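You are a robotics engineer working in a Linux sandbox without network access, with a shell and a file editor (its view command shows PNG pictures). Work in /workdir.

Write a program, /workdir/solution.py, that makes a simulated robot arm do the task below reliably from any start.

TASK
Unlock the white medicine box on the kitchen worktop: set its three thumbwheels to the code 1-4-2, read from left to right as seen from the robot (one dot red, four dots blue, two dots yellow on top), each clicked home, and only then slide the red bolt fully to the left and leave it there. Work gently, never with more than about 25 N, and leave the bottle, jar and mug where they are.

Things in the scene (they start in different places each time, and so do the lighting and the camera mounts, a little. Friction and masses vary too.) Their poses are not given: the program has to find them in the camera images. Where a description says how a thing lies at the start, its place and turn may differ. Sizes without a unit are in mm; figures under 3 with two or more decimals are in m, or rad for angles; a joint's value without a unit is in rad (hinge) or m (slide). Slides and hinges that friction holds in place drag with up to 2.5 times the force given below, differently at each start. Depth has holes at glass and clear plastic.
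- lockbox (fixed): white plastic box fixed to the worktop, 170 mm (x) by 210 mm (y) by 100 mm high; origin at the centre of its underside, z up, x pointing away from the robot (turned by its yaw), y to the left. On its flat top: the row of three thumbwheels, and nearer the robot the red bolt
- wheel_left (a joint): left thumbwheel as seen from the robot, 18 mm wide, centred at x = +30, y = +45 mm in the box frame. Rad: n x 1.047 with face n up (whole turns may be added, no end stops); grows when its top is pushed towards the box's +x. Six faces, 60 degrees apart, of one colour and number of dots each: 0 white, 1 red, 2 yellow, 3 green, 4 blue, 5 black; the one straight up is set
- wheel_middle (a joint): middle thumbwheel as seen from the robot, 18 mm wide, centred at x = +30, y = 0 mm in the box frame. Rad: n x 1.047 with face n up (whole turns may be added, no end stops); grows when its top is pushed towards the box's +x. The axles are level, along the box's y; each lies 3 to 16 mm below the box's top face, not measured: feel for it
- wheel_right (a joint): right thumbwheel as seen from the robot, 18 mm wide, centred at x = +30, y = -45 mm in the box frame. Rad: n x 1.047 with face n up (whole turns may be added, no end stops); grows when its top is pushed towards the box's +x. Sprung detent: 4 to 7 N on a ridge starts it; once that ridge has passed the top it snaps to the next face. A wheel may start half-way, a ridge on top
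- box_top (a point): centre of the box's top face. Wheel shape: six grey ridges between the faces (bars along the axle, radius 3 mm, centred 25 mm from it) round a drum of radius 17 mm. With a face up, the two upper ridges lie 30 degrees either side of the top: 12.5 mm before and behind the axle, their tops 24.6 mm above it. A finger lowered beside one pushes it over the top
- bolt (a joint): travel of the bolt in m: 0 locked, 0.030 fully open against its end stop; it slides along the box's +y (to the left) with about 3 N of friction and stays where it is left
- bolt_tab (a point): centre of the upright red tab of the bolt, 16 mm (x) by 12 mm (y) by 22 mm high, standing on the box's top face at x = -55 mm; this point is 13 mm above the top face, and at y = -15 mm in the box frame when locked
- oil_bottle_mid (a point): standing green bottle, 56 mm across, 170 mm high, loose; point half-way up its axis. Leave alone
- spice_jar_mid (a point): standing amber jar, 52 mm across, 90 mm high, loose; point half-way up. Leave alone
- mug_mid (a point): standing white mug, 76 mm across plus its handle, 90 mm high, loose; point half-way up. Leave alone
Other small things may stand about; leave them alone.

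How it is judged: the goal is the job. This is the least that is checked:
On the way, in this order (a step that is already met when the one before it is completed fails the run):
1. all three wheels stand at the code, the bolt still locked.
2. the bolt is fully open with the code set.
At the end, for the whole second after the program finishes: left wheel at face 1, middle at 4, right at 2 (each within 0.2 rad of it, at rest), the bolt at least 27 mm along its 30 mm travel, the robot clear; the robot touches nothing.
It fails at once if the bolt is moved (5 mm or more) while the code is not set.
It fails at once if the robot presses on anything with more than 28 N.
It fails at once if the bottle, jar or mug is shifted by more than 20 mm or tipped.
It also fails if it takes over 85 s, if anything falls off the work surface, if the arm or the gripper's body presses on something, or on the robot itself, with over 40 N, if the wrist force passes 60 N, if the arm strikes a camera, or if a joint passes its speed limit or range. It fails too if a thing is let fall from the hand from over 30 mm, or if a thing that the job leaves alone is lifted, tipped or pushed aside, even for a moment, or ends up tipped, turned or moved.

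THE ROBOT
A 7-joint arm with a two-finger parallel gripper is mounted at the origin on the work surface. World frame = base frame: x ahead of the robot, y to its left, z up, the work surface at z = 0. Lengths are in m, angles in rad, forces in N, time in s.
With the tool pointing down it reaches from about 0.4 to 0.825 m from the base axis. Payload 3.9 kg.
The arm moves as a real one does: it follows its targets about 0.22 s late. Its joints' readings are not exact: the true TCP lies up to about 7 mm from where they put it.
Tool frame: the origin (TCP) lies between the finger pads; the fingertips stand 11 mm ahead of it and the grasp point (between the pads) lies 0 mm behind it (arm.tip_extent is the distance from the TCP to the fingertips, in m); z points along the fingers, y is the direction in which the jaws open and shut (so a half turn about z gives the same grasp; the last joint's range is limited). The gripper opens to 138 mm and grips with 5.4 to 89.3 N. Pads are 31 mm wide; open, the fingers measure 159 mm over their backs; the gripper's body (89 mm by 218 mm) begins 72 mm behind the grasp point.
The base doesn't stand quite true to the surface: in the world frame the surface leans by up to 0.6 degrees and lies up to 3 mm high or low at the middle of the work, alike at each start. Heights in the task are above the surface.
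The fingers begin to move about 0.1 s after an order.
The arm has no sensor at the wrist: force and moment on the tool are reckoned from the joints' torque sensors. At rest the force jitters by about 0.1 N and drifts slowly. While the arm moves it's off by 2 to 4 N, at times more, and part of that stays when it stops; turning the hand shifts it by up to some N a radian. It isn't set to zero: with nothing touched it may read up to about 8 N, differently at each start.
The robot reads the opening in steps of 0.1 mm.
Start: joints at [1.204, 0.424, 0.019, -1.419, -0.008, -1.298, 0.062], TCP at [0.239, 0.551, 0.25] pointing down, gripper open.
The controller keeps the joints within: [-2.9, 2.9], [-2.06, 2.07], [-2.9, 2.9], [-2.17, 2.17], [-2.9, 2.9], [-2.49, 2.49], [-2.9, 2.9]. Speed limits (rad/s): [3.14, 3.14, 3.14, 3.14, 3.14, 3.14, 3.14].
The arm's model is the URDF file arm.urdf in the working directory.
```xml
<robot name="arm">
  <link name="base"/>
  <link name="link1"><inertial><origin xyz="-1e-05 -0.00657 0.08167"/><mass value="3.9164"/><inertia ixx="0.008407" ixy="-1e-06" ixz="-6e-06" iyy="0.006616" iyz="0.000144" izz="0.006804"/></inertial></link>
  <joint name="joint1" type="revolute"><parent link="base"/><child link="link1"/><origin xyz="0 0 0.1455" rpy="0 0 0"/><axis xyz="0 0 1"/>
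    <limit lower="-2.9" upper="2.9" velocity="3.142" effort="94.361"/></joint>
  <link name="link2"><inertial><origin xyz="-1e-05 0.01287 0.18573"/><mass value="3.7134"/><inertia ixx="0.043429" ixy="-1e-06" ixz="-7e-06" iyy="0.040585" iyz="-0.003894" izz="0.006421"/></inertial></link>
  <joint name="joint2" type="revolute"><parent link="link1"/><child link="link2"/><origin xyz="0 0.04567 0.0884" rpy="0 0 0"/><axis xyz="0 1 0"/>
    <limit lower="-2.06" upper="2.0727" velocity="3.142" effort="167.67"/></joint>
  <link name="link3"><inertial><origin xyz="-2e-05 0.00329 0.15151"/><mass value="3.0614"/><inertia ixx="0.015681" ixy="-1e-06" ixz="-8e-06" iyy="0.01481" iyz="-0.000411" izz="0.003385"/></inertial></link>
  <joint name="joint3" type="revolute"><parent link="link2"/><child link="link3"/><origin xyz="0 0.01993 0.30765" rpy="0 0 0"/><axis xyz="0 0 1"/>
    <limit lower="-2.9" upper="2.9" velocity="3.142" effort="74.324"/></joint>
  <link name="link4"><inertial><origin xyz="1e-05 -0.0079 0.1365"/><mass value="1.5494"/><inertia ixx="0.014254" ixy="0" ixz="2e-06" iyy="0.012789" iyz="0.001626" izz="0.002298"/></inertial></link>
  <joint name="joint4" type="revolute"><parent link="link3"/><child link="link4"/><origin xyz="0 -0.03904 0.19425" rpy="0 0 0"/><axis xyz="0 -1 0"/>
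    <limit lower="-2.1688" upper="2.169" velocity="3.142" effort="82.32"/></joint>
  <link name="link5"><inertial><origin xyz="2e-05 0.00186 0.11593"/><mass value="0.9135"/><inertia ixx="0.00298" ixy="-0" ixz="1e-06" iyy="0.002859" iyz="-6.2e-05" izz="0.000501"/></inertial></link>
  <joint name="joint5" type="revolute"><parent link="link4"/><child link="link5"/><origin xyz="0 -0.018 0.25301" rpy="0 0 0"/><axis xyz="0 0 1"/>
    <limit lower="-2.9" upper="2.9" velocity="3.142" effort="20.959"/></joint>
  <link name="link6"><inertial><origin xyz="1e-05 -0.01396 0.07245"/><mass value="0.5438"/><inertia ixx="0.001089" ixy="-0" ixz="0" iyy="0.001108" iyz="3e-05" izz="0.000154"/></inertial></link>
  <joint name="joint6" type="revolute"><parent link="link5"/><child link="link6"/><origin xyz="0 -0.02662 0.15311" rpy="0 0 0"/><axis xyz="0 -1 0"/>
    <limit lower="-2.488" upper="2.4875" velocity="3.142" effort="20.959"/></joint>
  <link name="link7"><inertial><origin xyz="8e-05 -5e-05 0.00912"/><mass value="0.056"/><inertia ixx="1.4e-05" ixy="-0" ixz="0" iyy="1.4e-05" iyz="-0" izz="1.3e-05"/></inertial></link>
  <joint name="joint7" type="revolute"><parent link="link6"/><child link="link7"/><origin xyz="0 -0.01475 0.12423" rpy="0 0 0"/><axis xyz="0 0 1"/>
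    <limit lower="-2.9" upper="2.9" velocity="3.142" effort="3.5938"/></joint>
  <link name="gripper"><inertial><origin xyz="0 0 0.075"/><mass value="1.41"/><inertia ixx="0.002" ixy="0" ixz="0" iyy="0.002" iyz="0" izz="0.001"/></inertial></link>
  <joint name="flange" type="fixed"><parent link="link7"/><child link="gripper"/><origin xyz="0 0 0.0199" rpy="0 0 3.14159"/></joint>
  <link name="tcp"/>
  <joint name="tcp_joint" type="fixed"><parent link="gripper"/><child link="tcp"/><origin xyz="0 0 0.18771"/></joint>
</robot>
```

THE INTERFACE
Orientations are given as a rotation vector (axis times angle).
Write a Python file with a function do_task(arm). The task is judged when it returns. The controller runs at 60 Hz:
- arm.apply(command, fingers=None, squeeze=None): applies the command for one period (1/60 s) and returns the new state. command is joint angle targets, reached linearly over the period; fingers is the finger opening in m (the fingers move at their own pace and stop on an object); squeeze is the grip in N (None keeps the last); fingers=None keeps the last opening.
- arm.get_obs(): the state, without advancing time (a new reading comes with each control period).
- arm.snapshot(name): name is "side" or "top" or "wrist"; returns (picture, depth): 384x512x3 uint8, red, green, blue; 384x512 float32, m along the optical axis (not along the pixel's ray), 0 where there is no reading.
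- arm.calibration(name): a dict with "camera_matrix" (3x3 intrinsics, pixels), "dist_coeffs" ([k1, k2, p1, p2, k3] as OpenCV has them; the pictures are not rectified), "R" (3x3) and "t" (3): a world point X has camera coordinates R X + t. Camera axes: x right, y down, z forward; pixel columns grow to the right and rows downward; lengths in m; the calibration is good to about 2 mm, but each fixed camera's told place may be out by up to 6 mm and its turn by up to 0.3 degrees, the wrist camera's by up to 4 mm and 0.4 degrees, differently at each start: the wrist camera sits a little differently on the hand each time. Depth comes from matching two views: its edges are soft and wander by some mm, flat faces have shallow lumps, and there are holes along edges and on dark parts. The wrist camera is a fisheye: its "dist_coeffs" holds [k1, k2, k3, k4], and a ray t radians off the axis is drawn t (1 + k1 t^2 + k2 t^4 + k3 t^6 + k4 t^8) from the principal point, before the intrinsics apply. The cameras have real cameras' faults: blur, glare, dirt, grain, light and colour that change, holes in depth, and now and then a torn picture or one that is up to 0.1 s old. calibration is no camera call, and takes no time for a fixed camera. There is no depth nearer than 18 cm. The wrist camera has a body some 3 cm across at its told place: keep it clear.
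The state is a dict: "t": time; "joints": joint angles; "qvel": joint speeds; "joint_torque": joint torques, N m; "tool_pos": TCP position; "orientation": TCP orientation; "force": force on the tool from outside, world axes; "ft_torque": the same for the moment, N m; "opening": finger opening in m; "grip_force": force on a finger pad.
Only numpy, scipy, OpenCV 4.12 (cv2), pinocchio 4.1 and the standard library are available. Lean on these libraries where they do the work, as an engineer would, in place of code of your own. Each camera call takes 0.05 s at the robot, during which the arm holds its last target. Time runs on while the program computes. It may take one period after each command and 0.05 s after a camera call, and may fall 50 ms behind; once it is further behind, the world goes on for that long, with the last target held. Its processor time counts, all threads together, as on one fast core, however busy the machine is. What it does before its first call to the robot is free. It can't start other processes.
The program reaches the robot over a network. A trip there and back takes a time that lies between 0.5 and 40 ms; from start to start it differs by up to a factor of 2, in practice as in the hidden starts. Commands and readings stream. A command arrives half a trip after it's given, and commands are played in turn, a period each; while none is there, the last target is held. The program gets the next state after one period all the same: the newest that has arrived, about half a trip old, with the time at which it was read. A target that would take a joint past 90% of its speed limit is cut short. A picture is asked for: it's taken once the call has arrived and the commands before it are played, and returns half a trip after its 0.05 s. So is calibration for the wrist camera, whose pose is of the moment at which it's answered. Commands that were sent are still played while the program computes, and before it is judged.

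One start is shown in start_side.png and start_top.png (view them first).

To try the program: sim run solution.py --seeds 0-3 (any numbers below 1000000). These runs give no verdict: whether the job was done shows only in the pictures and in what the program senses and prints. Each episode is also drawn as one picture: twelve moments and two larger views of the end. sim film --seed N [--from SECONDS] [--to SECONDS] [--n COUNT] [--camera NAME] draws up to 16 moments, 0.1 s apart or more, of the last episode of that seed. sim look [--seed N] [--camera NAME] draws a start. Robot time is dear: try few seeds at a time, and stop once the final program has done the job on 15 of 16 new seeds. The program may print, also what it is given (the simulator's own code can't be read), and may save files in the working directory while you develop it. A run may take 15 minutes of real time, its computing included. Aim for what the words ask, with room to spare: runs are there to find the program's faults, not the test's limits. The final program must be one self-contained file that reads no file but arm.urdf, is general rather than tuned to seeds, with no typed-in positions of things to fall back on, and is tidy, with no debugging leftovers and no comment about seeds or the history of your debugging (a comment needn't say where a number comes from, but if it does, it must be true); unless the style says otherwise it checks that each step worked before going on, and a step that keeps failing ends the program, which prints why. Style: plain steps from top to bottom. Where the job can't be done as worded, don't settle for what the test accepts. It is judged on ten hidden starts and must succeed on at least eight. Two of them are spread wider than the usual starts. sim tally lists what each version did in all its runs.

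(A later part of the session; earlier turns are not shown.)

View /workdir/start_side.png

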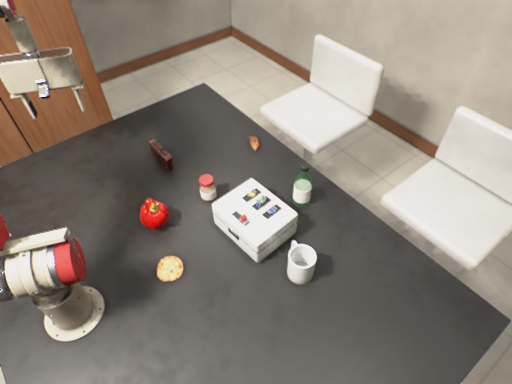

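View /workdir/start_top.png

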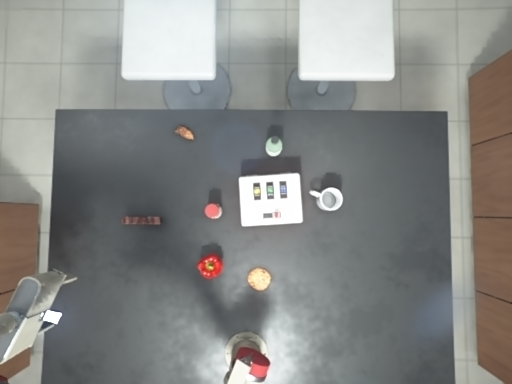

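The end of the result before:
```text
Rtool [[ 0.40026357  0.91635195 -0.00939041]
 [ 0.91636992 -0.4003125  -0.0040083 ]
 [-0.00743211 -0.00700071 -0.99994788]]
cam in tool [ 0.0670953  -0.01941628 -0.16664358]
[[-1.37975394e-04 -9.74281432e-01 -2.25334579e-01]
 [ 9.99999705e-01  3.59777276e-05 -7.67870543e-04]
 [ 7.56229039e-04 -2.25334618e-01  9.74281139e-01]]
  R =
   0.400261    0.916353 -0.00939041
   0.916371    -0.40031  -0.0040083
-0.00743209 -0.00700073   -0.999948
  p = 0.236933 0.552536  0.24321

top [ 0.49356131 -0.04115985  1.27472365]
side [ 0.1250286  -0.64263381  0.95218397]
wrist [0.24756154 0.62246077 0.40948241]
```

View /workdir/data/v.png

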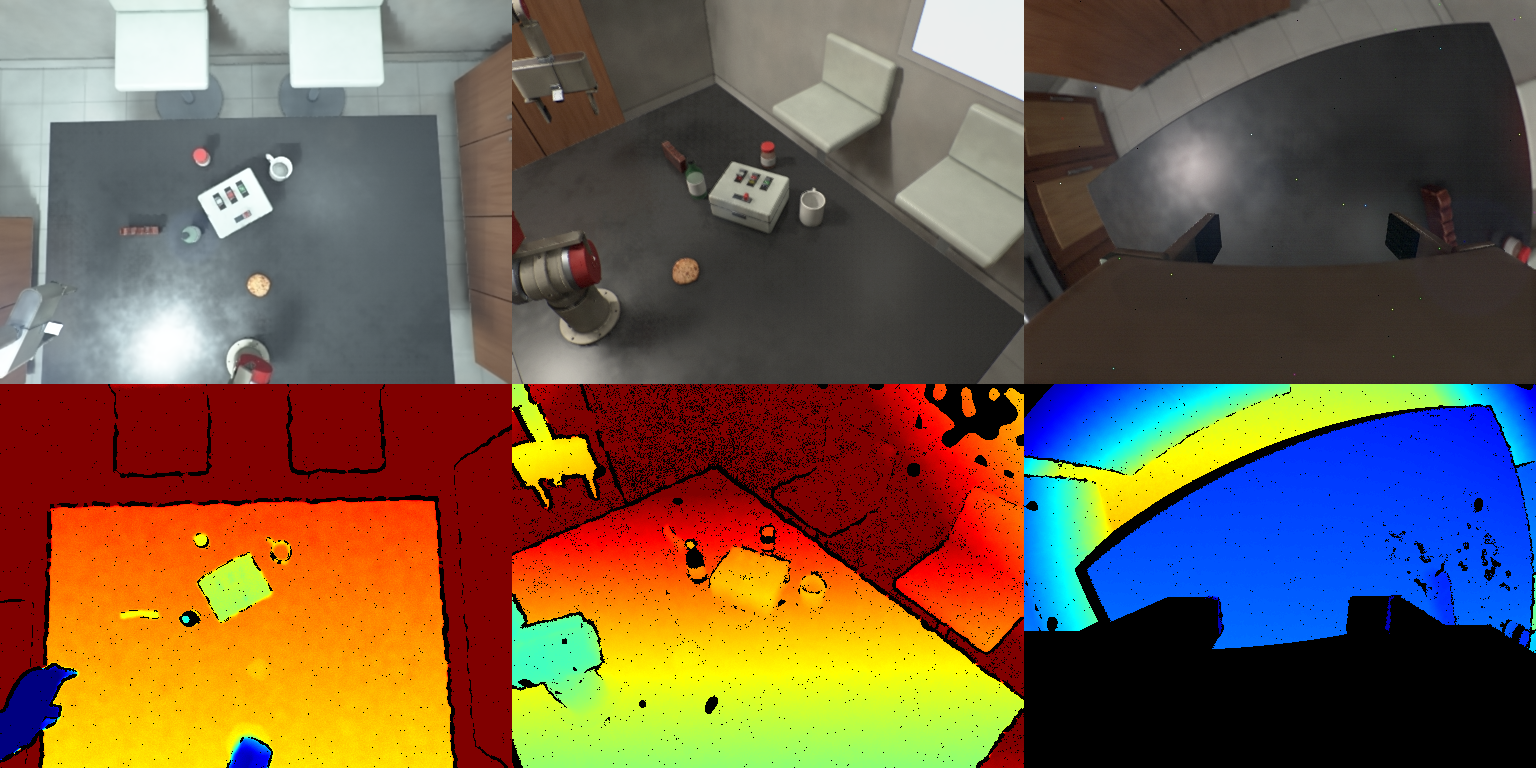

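```bash
cd /workdir; cat > dev/base.py <<'E'
import numpy as np, cv2, pinocchio as pin, pickle, time
from scipy.spatial.transform import Rotation as Rot
cv2.setNumThreads(1)
DT=1/60
MODEL=pin.buildModelFromUrdf('arm.urdf'); DATA=MODEL.createData(); TCP=MODEL.getFrameId('tcp')
def fk(q):
    pin.framesForwardKinematics(MODEL,DATA,q); return DATA.oMf[TCP].copy()
def ik(q,p,R):
    q=q.copy()
    for _ in range(30):
        T=fk(q); e=np.r_[p-T.translation,pin.log3(R@T.rotation.T)]
        if np.abs(e).max()<1e-6: break
        J=pin.computeFrameJacobian(MODEL,DATA,q,TCP,pin.LOCAL_WORLD_ALIGNED)
        J[:,2]=0
        q+=J.T@np.linalg.solve(J@J.T+1e-6*np.eye(6),e)
    return q
def down(yaw):
    c,s=np.cos(yaw),np.sin(yaw); return np.array([[c,s,0],[s,-c,0],[0,0,-1.]])
class Robot:
    def __init__(s,arm):
        s.arm=arm; s.obs=arm.get_obs(); s.q=s.obs['joints'].copy(); T=fk(s.q); s.p=T.translation.copy(); s.yaw=np.arctan2(T.rotation[1,0],T.rotation[0,0]); s.log=[]; s.tag=''
    def step(s,p,yaw=None,**k):
        if yaw is not None: s.yaw=yaw
        s.p=np.array(p,float); s.q=ik(s.q,s.p,down(s.yaw)); s.obs=s.arm.apply(s.q,**k); s.log.append(dict(s.obs,cmd=s.p.copy(),qc=s.q.copy(),tag=s.tag))
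    def move(s,p,T,yaw=None,**k):
        p0=s.p.copy(); y0=s.yaw; y1=y0 if yaw is None else yaw; n=int(T*60)
        for i in range(1,n+1):
            u=i/n; u=u**3*(10-15*u+6*u*u); s.step(p0+(p-p0)*u,y0+(y1-y0)*u,**k)
    def hold(s,T):
        for i in range(int(T*60)): s.step(s.p)
def find_box(img,dep,c):
    v,u=np.mgrid[:384,:512]
    n=cv2.undistortPoints(np.stack([u,v],-1).reshape(-1,1,2).astype(np.float32),c['camera_matrix'],c['dist_coeffs']).reshape(384,512,2)
    P=(np.dstack([n*dep[...,None],dep])-c['t'])@c['R']
    m=(dep>0)&(abs(P[...,2]-.1)<.025)&(np.hypot(P[...,0],P[...,1])>.25)&(np.hypot(P[...,0],P[...,1])<1.)
    m=cv2.morphologyEx(m.astype(np.uint8),cv2.MORPH_CLOSE,np.ones((3,3)))
    m=cv2.morphologyEx(m,cv2.MORPH_OPEN,np.ones((7,7)))
    k,l,st,_=cv2.connectedComponentsWithStats(m)
    i=1+np.argmax(st[1:,4]); pts=P[(l==i)&(dep>0)]
    (x,y),(w,h),a=cv2.minAreaRect(pts[:,:2].astype(np.float32))
    if w>h: a+=90
    a=(a+90)%180-90
    print('box',x,y,w,h,a,np.median(pts[:,2]))
    return np.array([x,y,np.median(pts[:,2])]),np.radians(a)
E
cat dev/base.py > dev/p1.py; cat >> dev/p1.py <<'E'
def do_task(arm):
    d={}
    r=Robot(arm)
    def snap(k,n='wrist'):
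        d[k]=(*arm.snapshot(n),arm.calibration(n),arm.get_obs())
    snap('top','top'); snap('side','side')
    c,yaw=find_box(*d['top'][:3]); d['box']=(c,yaw)
    B=Rot.from_euler('z',yaw).as_matrix()
    r.move(np.r_[r.p[:2],.28],.5,fingers=0.0,squeeze=40)
    r.move(c+B@[-.06,0,.15],2.5,yaw); r.hold(.6); snap('w0')
    r.move(c+B@[-.06,0,.09],1,yaw); r.hold(.6); snap('w1')
    r.move(c+B@[-.037,0,.055],1,yaw); r.hold(.6); snap('w2'); snap('s2','side'); snap('w2b')
    r.move(c+B@[-.01,.045,.055],1,yaw); r.hold(.6); snap('w3')
    r.move(c+B@[-.09,0,.055],1,yaw); r.hold(.6); snap('w4')
    d['log']=r.log
    pickle.dump(d,open('data/p1_%d.pkl'%(c[0]*1e4),'wb'))
E
sim run dev/p1.py --seeds 0-3; ls data
```

```text
seed 0: ran (11.83 s, 0.05 s of it while the program computed)
  peaks (forces smoothed over 0.04 s; joint_speed as a share of its limit): {'wrist_N': 2.68, 'joint_speed': 0.31}
  printed:
    box 0.5323172807693481 -0.02853541076183319 0.20839576423168182 0.17027655243873596 -26.3297119140625 0.0988998976162489
seed 1: ran (11.84 s, 0.05 s of it while the program computed)
  peaks (forces smoothed over 0.04 s; joint_speed as a share of its limit): {'wrist_N': 2.65, 'joint_speed': 0.3}
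  printed:
    box 0.5624837875366211 0.04193203151226044 0.16703298687934875 0.20777130126953125 28.147727966308594 0.09600257453642523
seed 2: ran (11.91 s, 0.12 s of it while the program computed)
  peaks (forces smoothed over 0.04 s; joint_speed as a share of its limit): {'wrist_N': 2.73, 'joint_speed': 0.33}
  printed:
    box 0.622921884059906 -0.0352291464805603 0.1674703061580658 0.20917746424674988 0.8407070636749268 0.0988507137504975
seed 3: ran (11.79 s)
  peaks (forces smoothed over 0.04 s; joint_speed as a share of its limit): {'wrist_N': 2.68, 'joint_speed': 0.3}
  printed:
    box 0.5544622540473938 0.008836090564727783 0.17152351140975952 0.21022562682628632 8.202956199645996 0.10304159789473075
seed 0 drawn, picture: /workdir/pics/film_5_0.png
seed 1 drawn, picture: /workdir/pics/film_5_1.png
seed 2 drawn, picture: /workdir/pics/film_5_2.png
seed 3 drawn, picture: /workdir/pics/film_5_3.png
4 run
p0_15992980.pkl
p1_5323.pkl
p1_5544.pkl
p1_5624.pkl
p1_6229.pkl
v.png
```

```bash
cd /workdir; cat > dev/a1.py <<'E'
import numpy as np, pickle, glob, cv2
rows=[]
for f in sorted(glob.glob('data/p1*')):
    d=pickle.load(open(f,'rb'))
    rows.append(np.hstack([cv2.resize(d[k][0][40:300,120:400,::-1],None,fx=1.6,fy=1.6,interpolation=cv2.INTER_CUBIC) for k in ('w0','w2','w3','w4')]))
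cv2.imwrite('data/v.png',np.vstack(rows))
E
python3 dev/a1.py
```

View /workdir/data/v.png

View /workdir/pics/film_5_0.png

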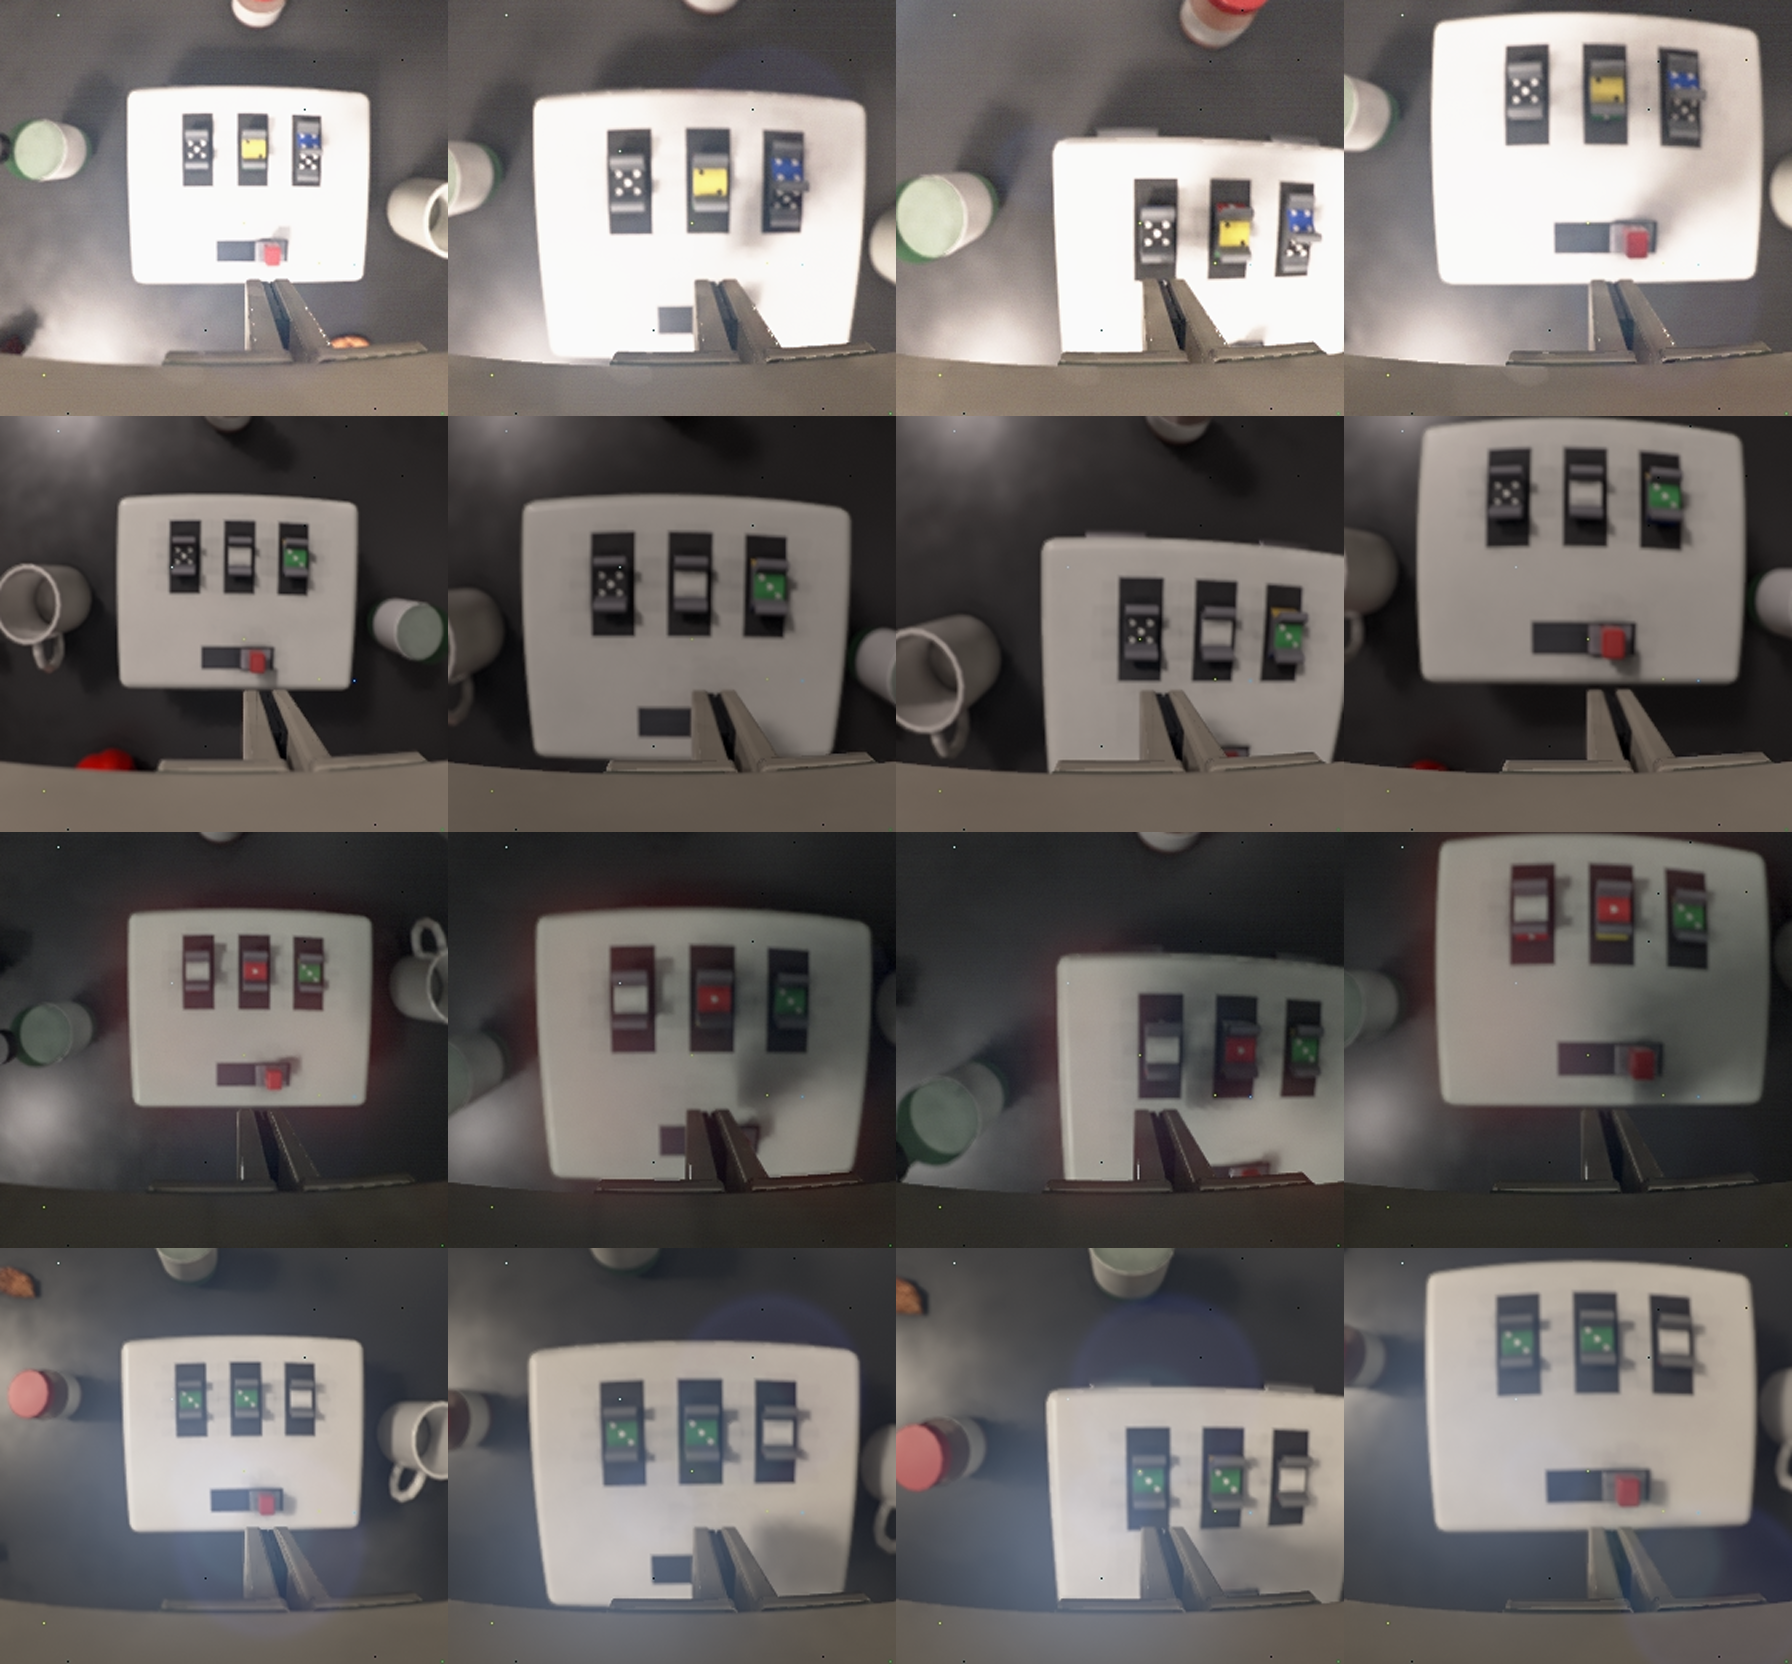

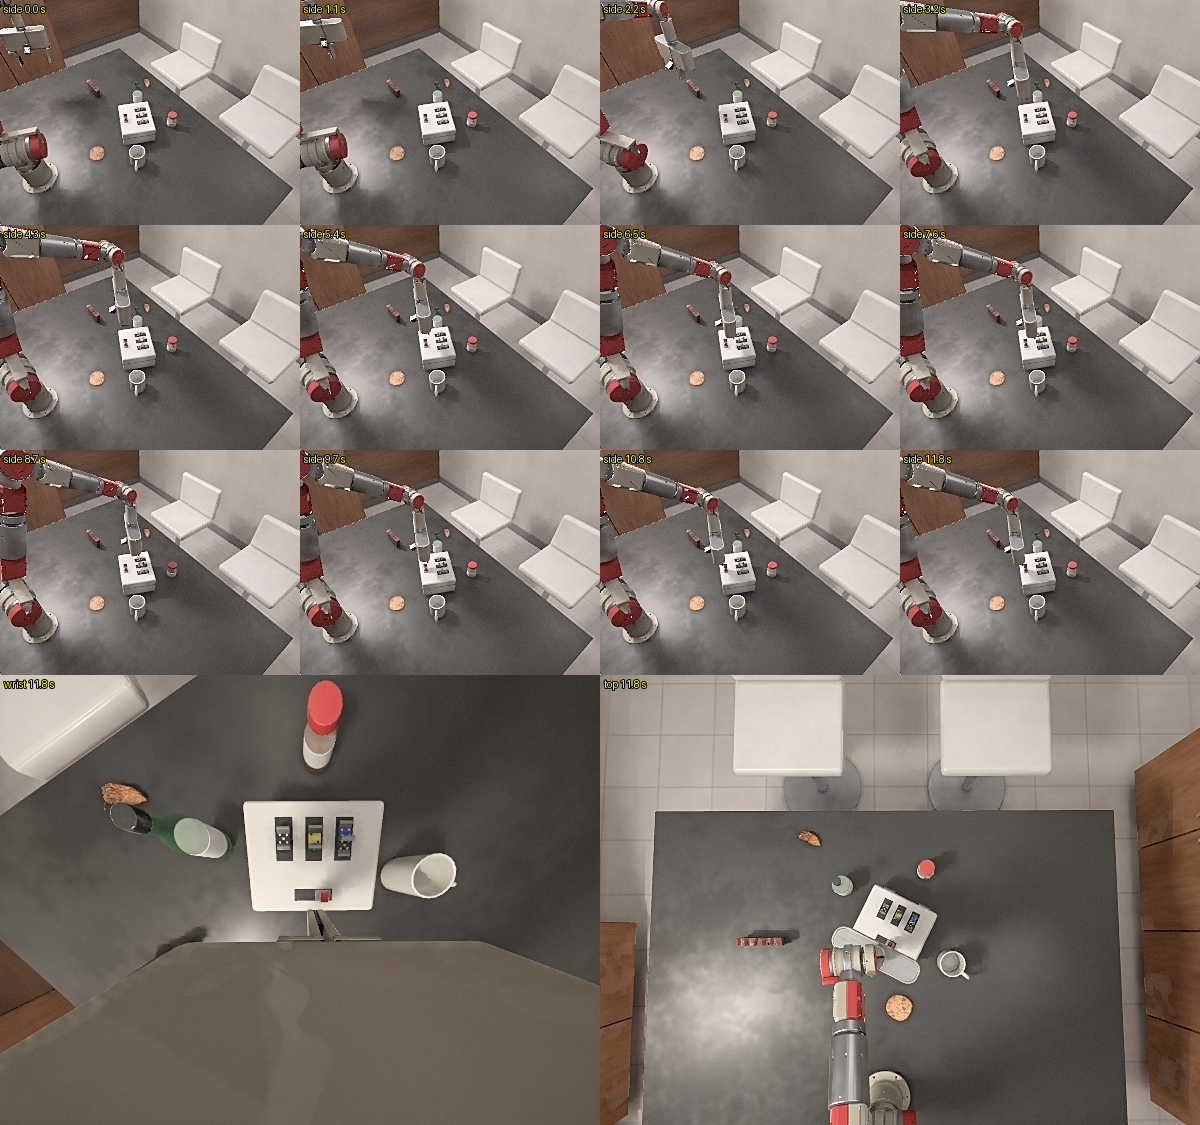

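```bash
cd /workdir; cat > dev/plot.py <<'E'
import numpy as np, cv2
def plot(t,series,fn,W=1600,H=220):
    out=[]
    cols=[(0,0,220),(0,150,0),(220,0,0),(0,0,0),(180,0,180),(0,150,200)]
    for name,Y in series:
        Y=np.array(Y,float).reshape(len(t),-1); im=np.full((H,W,3),255,np.uint8); lo,hi=Y.min(),Y.max(); hi+=1e-9
        X=lambda x:60+(x-t[0])/(t[-1]-t[0])*(W-70); Z=lambda y:H-15-(y-lo)/(hi-lo)*(H-30)
        for y in np.linspace(lo,hi,6): cv2.line(im,(60,int(Z(y))),(W,int(Z(y))),(225,)*3); cv2.putText(im,'%.1f'%y,(0,int(Z(y))+4),0,.4,(0,0,0))
        for x in np.arange(np.ceil(t[0]),t[-1]): cv2.line(im,(int(X(x)),0),(int(X(x)),H),(225,)*3); cv2.putText(im,'%d'%x,(int(X(x)),H-2),0,.35,(0,0,0))
        for k in range(Y.shape[1]): cv2.polylines(im,[np.c_[X(t),Z(Y[:,k])].astype(np.int32)],False,cols[k%6],1,cv2.LINE_AA)
        cv2.putText(im,name,(70,14),0,.5,(0,0,0)); out.append(im)
    cv2.imwrite(fn,np.vstack(out))
E
cat > dev/a2.py <<'E'
import numpy as np, pickle, glob, cv2,sys
sys.path.insert(0,'dev'); from plot import plot
from scipy.spatial.transform import Rotation as Rot
def proj(P,c):
    X=P@c['R'].T+c['t']; return cv2.fisheye.projectPoints(X.reshape(-1,1,3),np.zeros(3),np.zeros(3),c['camera_matrix'],c['dist_coeffs'])[0].reshape(*P.shape[:-1],2)
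rows=[];fr=[]
for f in sorted(glob.glob('data/p1*')):
    d=pickle.load(open(f,'rb')); c,yaw=d['box']; B=Rot.from_euler('z',yaw).as_matrix(); row=[]
    for k in ('w0','w1','w2','w4'):
        img,dep,cal,o=d[k]
        x,y=np.meshgrid(np.linspace(.11,-.11,441),np.linspace(.12,-.12,481),indexing='ij')
        P=c+np.dstack([x,y,0*x])@B.T; uv=proj(P,cal).astype(np.float32)
        row.append(cv2.remap(img[...,::-1],uv,None,cv2.INTER_CUBIC))
        D=cv2.remap(dep,uv,None,cv2.INTER_NEAREST); zc=(P@cal['R'].T+cal['t'])[...,2]
        m=(D>0)&(abs(x)<.07)&(abs(y)<.09); 
        R=Rot.from_rotvec(o['orientation']).as_matrix()
        print(k,'dz',np.median((zc-D)[m])*1e3,'cam',R.T@(-cal['R'].T@cal['t']-o['tool_pos'])*1e3,o['opening'])
        if k=='w1':
            v=cv2.applyColorMap(np.clip(((zc-D)+.015)/.045*255,0,255).astype(np.uint8),cv2.COLORMAP_JET); v[D==0]=0; row[-1]=v
        if k=='w2':
            pts=o['tool_pos']+np.array([[.0155,0,.011],[.0155,.0105,.011],[.0155,-.0105,.011],[-.0155,0,.011],[.0155,0,-.03]])@R.T
            im=cv2.resize(img[200:280,240:340,::-1],None,fx=5,fy=5,interpolation=cv2.INTER_CUBIC)
            for u in proj(pts,cal): cv2.circle(im,tuple(((u-[240,200]+.5)*5).astype(int)),3,(0,0,255),-1)
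            fr.append(im)
    rows.append(np.hstack(row))
cv2.imwrite('data/v.png',np.vstack(rows)); cv2.imwrite('data/f.png',np.hstack(fr))
L=d['log']; t=np.array([l['t'] for l in L]); g=lambda k:np.array([l[k] for l in L])
plot(t,[('err',np.clip((g('tool_pos')-g('cmd'))*1e3,-4,4)),('pos',g('tool_pos')*1e3),('F',g('force'))],'data/p.png')
E
python3 dev/a2.py
```

View /workdir/data/v.png

View /workdir/data/f.png

View /workdir/data/p.png

```text
w0 dz 0.6604990740030625 cam [  66.94204441  -19.42557185 -166.55855963] 0.00048
w1 dz 0.3968272338492479 cam [  66.94170739  -19.42352867 -166.55804101] 0.00048
w2 dz 0.8678200279710613 cam [  66.94332247  -19.42351854 -166.5606607 ] 0.00048
w4 dz 0.23719096920366 cam [  66.94276529  -19.43217803 -166.56023621] 0.00048
w0 dz -2.252463901338486 cam [  66.9429928   -19.42604274 -166.55880384] 0.00048
w1 dz -2.4228796900601783 cam [  66.94401536  -19.42625308 -166.56158935] 0.00048
w2 dz -2.487733682685775 cam [  66.94337558  -19.42772548 -166.55931192] 0.00048
w4 dz -2.584900064533019 cam [  66.94204176  -19.42455062 -166.55989287] 0.00048
w0 dz 2.5343130059287677 cam [  66.94245206  -19.42902221 -166.56093918] 0.00048
w1 dz 2.580733780197908 cam [  66.94459529  -19.42912798 -166.56192607] 0.00048
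w2 dz 2.829739586341265 cam [  66.9413104   -19.42932098 -166.5616377 ] 0.00048
w4 dz 2.4292509459181155 cam [  66.94248168  -19.42745126 -166.56244359] 0.00048
w0 dz -1.7182970267473618 cam [  66.94084794  -19.43501339 -166.56073553] 0.00048
w1 dz -1.6199017985145392 cam [  66.9415578   -19.43346904 -166.56543724] 0.00048
w2 dz -1.4700088997846028 cam [  66.94206385  -19.43443829 -166.56236108] 0.00048
w4 dz -1.533279630119122 cam [  66.94073612  -19.43311391 -166.55859377] 0.00048
```

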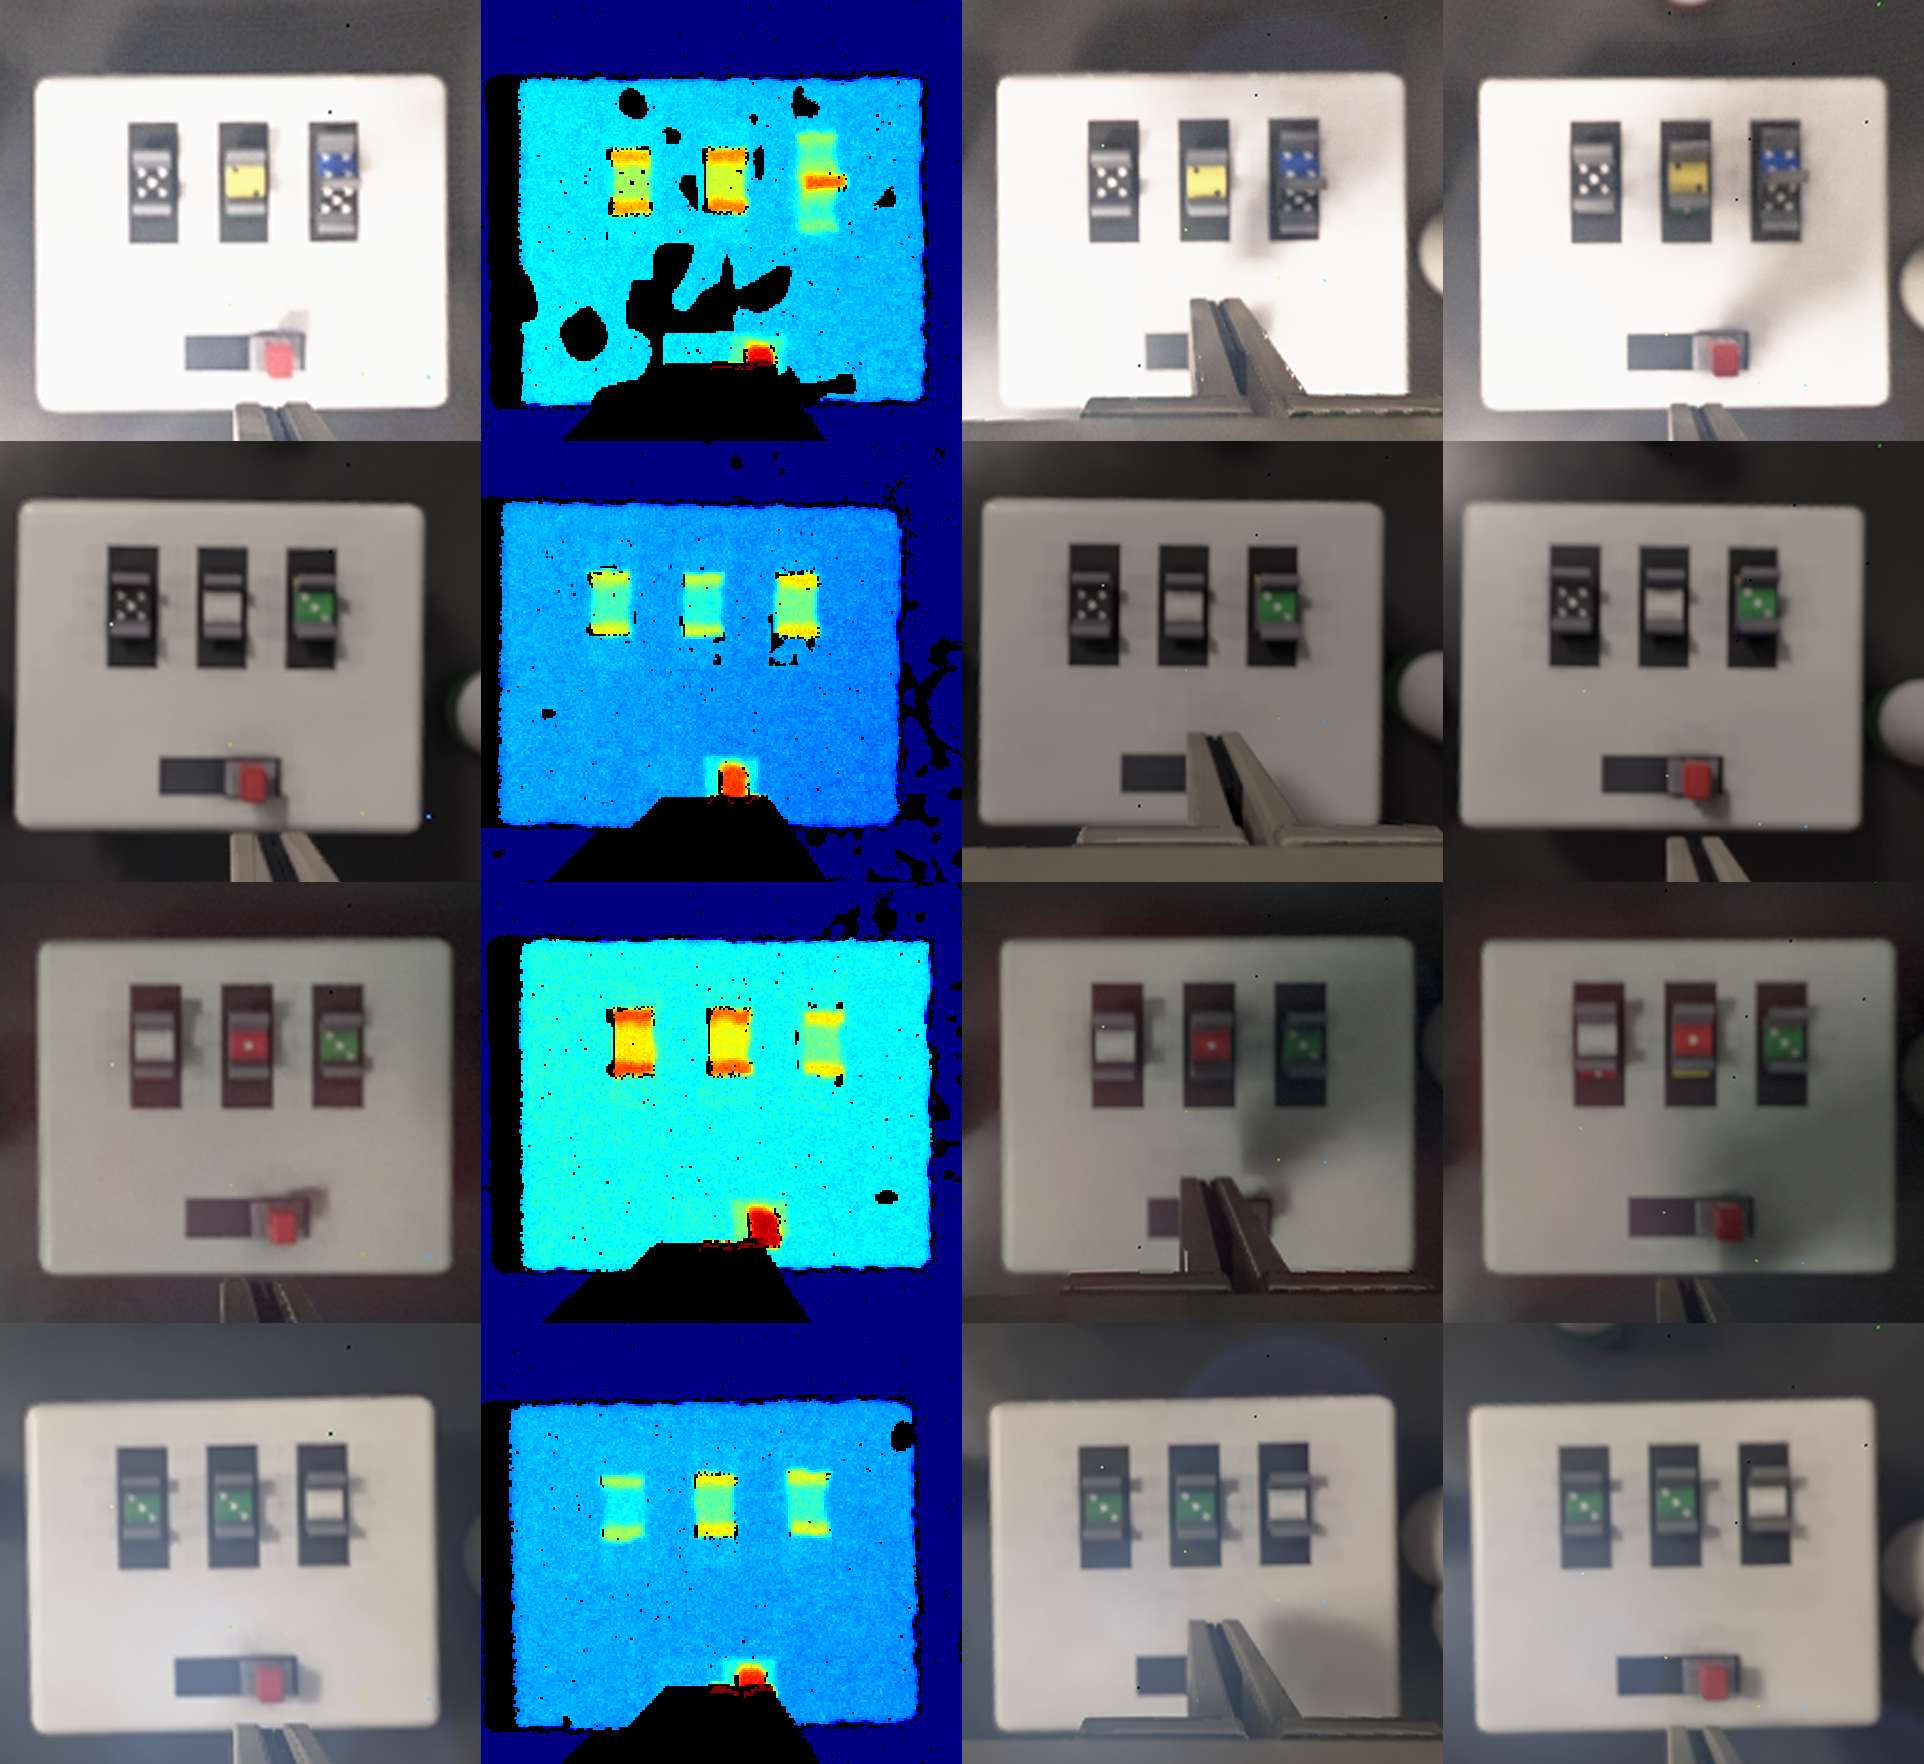

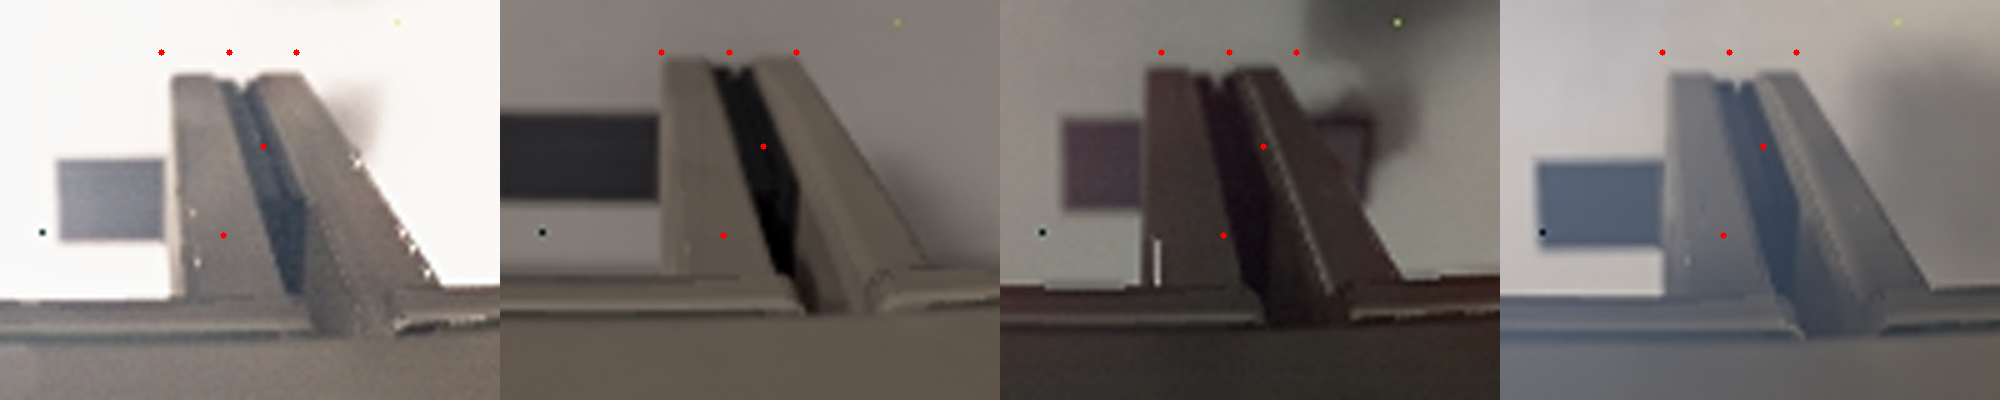

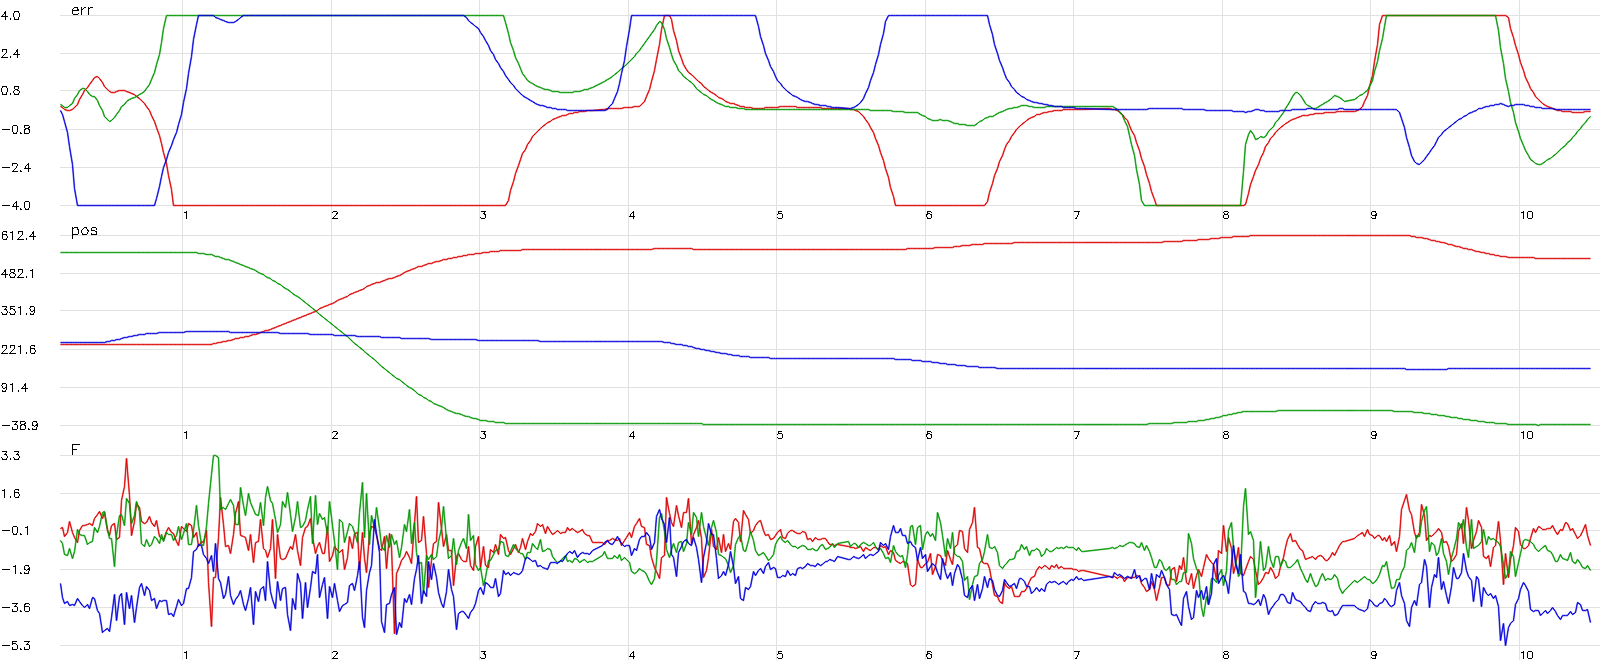

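```bash
cd /workdir; cat > dev/vis.py <<'E'
import cv2
import numpy as np
from scipy.spatial.transform import Rotation
BOX_SIZE = (0.170, 0.210, 0.100)
WHEEL_X = 0.030
WHEEL_Y = (0.045, 0.0, -0.045)
SLOT_SIZE = (0.060, 0.025)
RIDGE_CIRCLE, RIDGE_RADIUS, DRUM_RADIUS = 0.025, 0.003, 0.017
PITCH=np.pi/3

class Frame:
    """A level frame: an origin and a yaw."""

    def __init__(self, origin, yaw):
        self.origin, self.yaw = np.array(origin, float), yaw
        self.axes = Rotation.from_euler("z", yaw).as_matrix()

    def to_world(self, points):
        return self.origin + np.asarray(points) @ self.axes.T

    def to_local(self, points):
        return (np.asarray(points) - self.origin) @ self.axes

class View:
    def __init__(self, picture, depth, calibration, fisheye):
        self.picture=picture.astype(np.float32); self.depth=depth; self.fisheye=fisheye
        self.K=calibration['camera_matrix']; self.dist=calibration['dist_coeffs']; self.R=calibration['R']; self.t=calibration['t']
    def pixels(self, points):
        seen = (points @ self.R.T + self.t).reshape(-1, 1, 3)
        project = cv2.fisheye.projectPoints if self.fisheye else cv2.projectPoints
        uv = project(seen, np.zeros(3), np.zeros(3), self.K, self.dist)[0]
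        return uv.reshape(*points.shape[:-1], 2).astype(np.float32)
    def colours(self, points):
        return cv2.remap(self.picture, self.pixels(points), None, cv2.INTER_LINEAR)
    def surface(self, points):
        """Where the rays through a grid of points meet the scene; NaN at holes."""
        depth = cv2.remap(self.depth, self.pixels(points), None, cv2.INTER_NEAREST)
        seen = points @ self.R.T + self.t
        scale = np.where(depth > 0, depth / seen[..., 2], np.nan)
        return (seen * scale[..., None] - self.t) @ self.R

def grid(centre, half_x, half_y, cell):
    xs, ys = (cell * np.arange(-round(h / cell), round(h / cell) + 1) for h in (half_x, half_y))
    x, y = np.meshgrid(xs, ys, indexing="ij")
    return np.dstack([x, y, 0 * x]) + centre

def best_match(image, points, template_at, yaws):
    best=(-np.inf,)
    for yaw in yaws:
        template=template_at(yaw).astype(np.float32)
        scores=cv2.matchTemplate(image.astype(np.float32),template,cv2.TM_CCOEFF_NORMED)
        _,score,_,(col,row)=cv2.minMaxLoc(scores)
        if score>best[0]:
            best=(score,points[row+template.shape[0]//2,col+template.shape[1]//2],yaw)
    return best

def rectangle(points, centre, size, cell):
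    inside = (np.array(size[:2]) / 2 - np.abs(points[..., :2] - centre)).min(-1)
    return np.clip(inside / cell + 0.5, 0, 1)

def find_box(view):
    cell=.005
    points=grid((.6,0,BOX_SIZE[2]),.42,.55,cell)
    z=view.surface(points)[...,2]
    grey=view.colours(points).min(-1)
    image=np.where(np.isnan(z),np.where(grey>200,1,.3),np.abs(z-BOX_SIZE[2])<.03)
    patch=grid((0,0,0),.14,.14,cell)
    score,c,yaw=best_match(image,points,lambda a:rectangle(Frame((0,0,0),a).to_local(patch),(0,0),BOX_SIZE,cell),np.radians(np.arange(-88,90,2)))
    return score,Frame(c,yaw)

def high_pass(im,cell):
    im=im.astype(np.float32); return im-cv2.GaussianBlur(im,None,.002/cell)

def fit_box(view,box):
    top=view.surface(box.to_world(grid((0.02,0,0),.05,.085,.002)))[...,2]
    box=Frame([*box.origin[:2],np.nanmedian(top)],box.yaw)
    cell=.0005
    points=box.to_world(grid((WHEEL_X,0,0),.06,.09,cell))
    image=high_pass(np.log(view.colours(points).mean(-1)+10),cell)
    patch=grid((0,0,0),.038,.066,cell)
    def slots(a):
        p=Frame((0,0,0),a).to_local(patch)
        return -high_pass(sum(rectangle(p,(0,y),SLOT_SIZE,cell) for y in WHEEL_Y),cell)*(np.abs(p[...,0])>.019)
    score,c,yaw=best_match(image,points,slots,np.radians(np.arange(-4,4.1,.5)))
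    row=Frame(c,box.yaw+yaw)
    return score,Frame(row.to_world((-WHEEL_X,0,0)),row.yaw)
E
cat > dev/a3.py <<'E'
import sys,pickle,glob,time; sys.path.insert(0,'dev'); from vis import *; from plot import plot
np.set_printoptions(precision=1,suppress=True)
S=[]
for f in sorted(glob.glob('data/p1*')):
    d=pickle.load(open(f,'rb')); t=time.time(); s,b=find_box(View(*d['top'][:3],False)); print(f,s,b.origin*1e3,np.degrees(b.yaw),time.time()-t)
    for k in ('w0','w1','w2','w3','w4'):
        v=View(*d[k][:3],True); t=time.time(); s,c=fit_box(v,b); print('  ',k,round(s,2),c.origin*1e3,np.degrees(c.yaw),round(time.time()-t,2))
        if k=='w2':
            pr=[]
            for y in WHEEL_Y:
                P=c.to_local(v.surface(c.to_world(grid((WHEEL_X,y,.012),.028,.005,.0007)))).reshape(-1,3); P=P[~np.isnan(P[:,0])]
                pr.append([np.median(P[abs(P[:,0]-WHEEL_X-x*1e-3)<.0006,2])*1e3 for x in range(-24,25)])
            S.append((f,np.nan_to_num(np.array(pr).T)))
plot(np.arange(-24,25),S,'data/p.png',W=1000)
E
python3 dev/a3.py 2>&1 | grep -v -i warn
```

View /workdir/data/p.png

```text
data/p1_5323.pkl 0.9614532589912415 [530. -30. 100.] -26.0 0.14675474166870117
   w0 0.43 [521.7 -25.4  99.6] -26.0 0.32
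   w1 0.48 [521.9 -24.9  99.3] -26.0 0.27
   w2 0.49 [523.  -24.9  99.8] -26.0 0.26
   w3 0.41 [522.3 -25.2  99.3] -26.0 0.26
   w4 0.48 [521.9 -24.9  99.1] -26.0 0.26
data/p1_5544.pkl 0.9618917107582092 [555.  10. 100.] 8.0 0.09439468383789062
   w0 0.39 [549.9  17.4 100.9] 8.0 0.25
   w1 0.4 [550.4  17.9 100.7] 8.0 0.26
   w2 0.43 [550.8  18.  100.7] 8.0 0.25
   w3 0.44 [550.8  18.  100.6] 8.0 0.26
   w4 0.4 [550.8  18.  100.4] 8.0 0.26
data/p1_5624.pkl 0.9517249464988708 [560.  40. 100.] 28.0 0.08464884757995605
   w0 0.48 [562.1  38.3  98.7] 28.0 0.27
   w1 0.49 [562.3  38.9  98.7] 28.0 0.26
   w2 0.51 [562.5  38.5  98.9] 28.0 0.26
   w3 0.51 [562.5  38.5  98.8] 28.0 0.26
   w4 0.47 [562.5  38.5  98.6] 28.0 0.25
data/p1_6229.pkl 0.9698302149772644 [620. -35. 100.] 2.0 0.08838915824890137
   w0 0.49 [611.4 -32.3  97.3] 2.0 0.25
   w1 0.5 [611.4 -32.3  97.3] 2.0 0.26
   w2 0.52 [611.9 -32.3  97.5] 2.0 0.26
   w3 0.5 [611.4 -32.3  97.6] 2.0 0.25
   w4 0.49 [611.9 -31.8  97.4] 2.0 0.25
```

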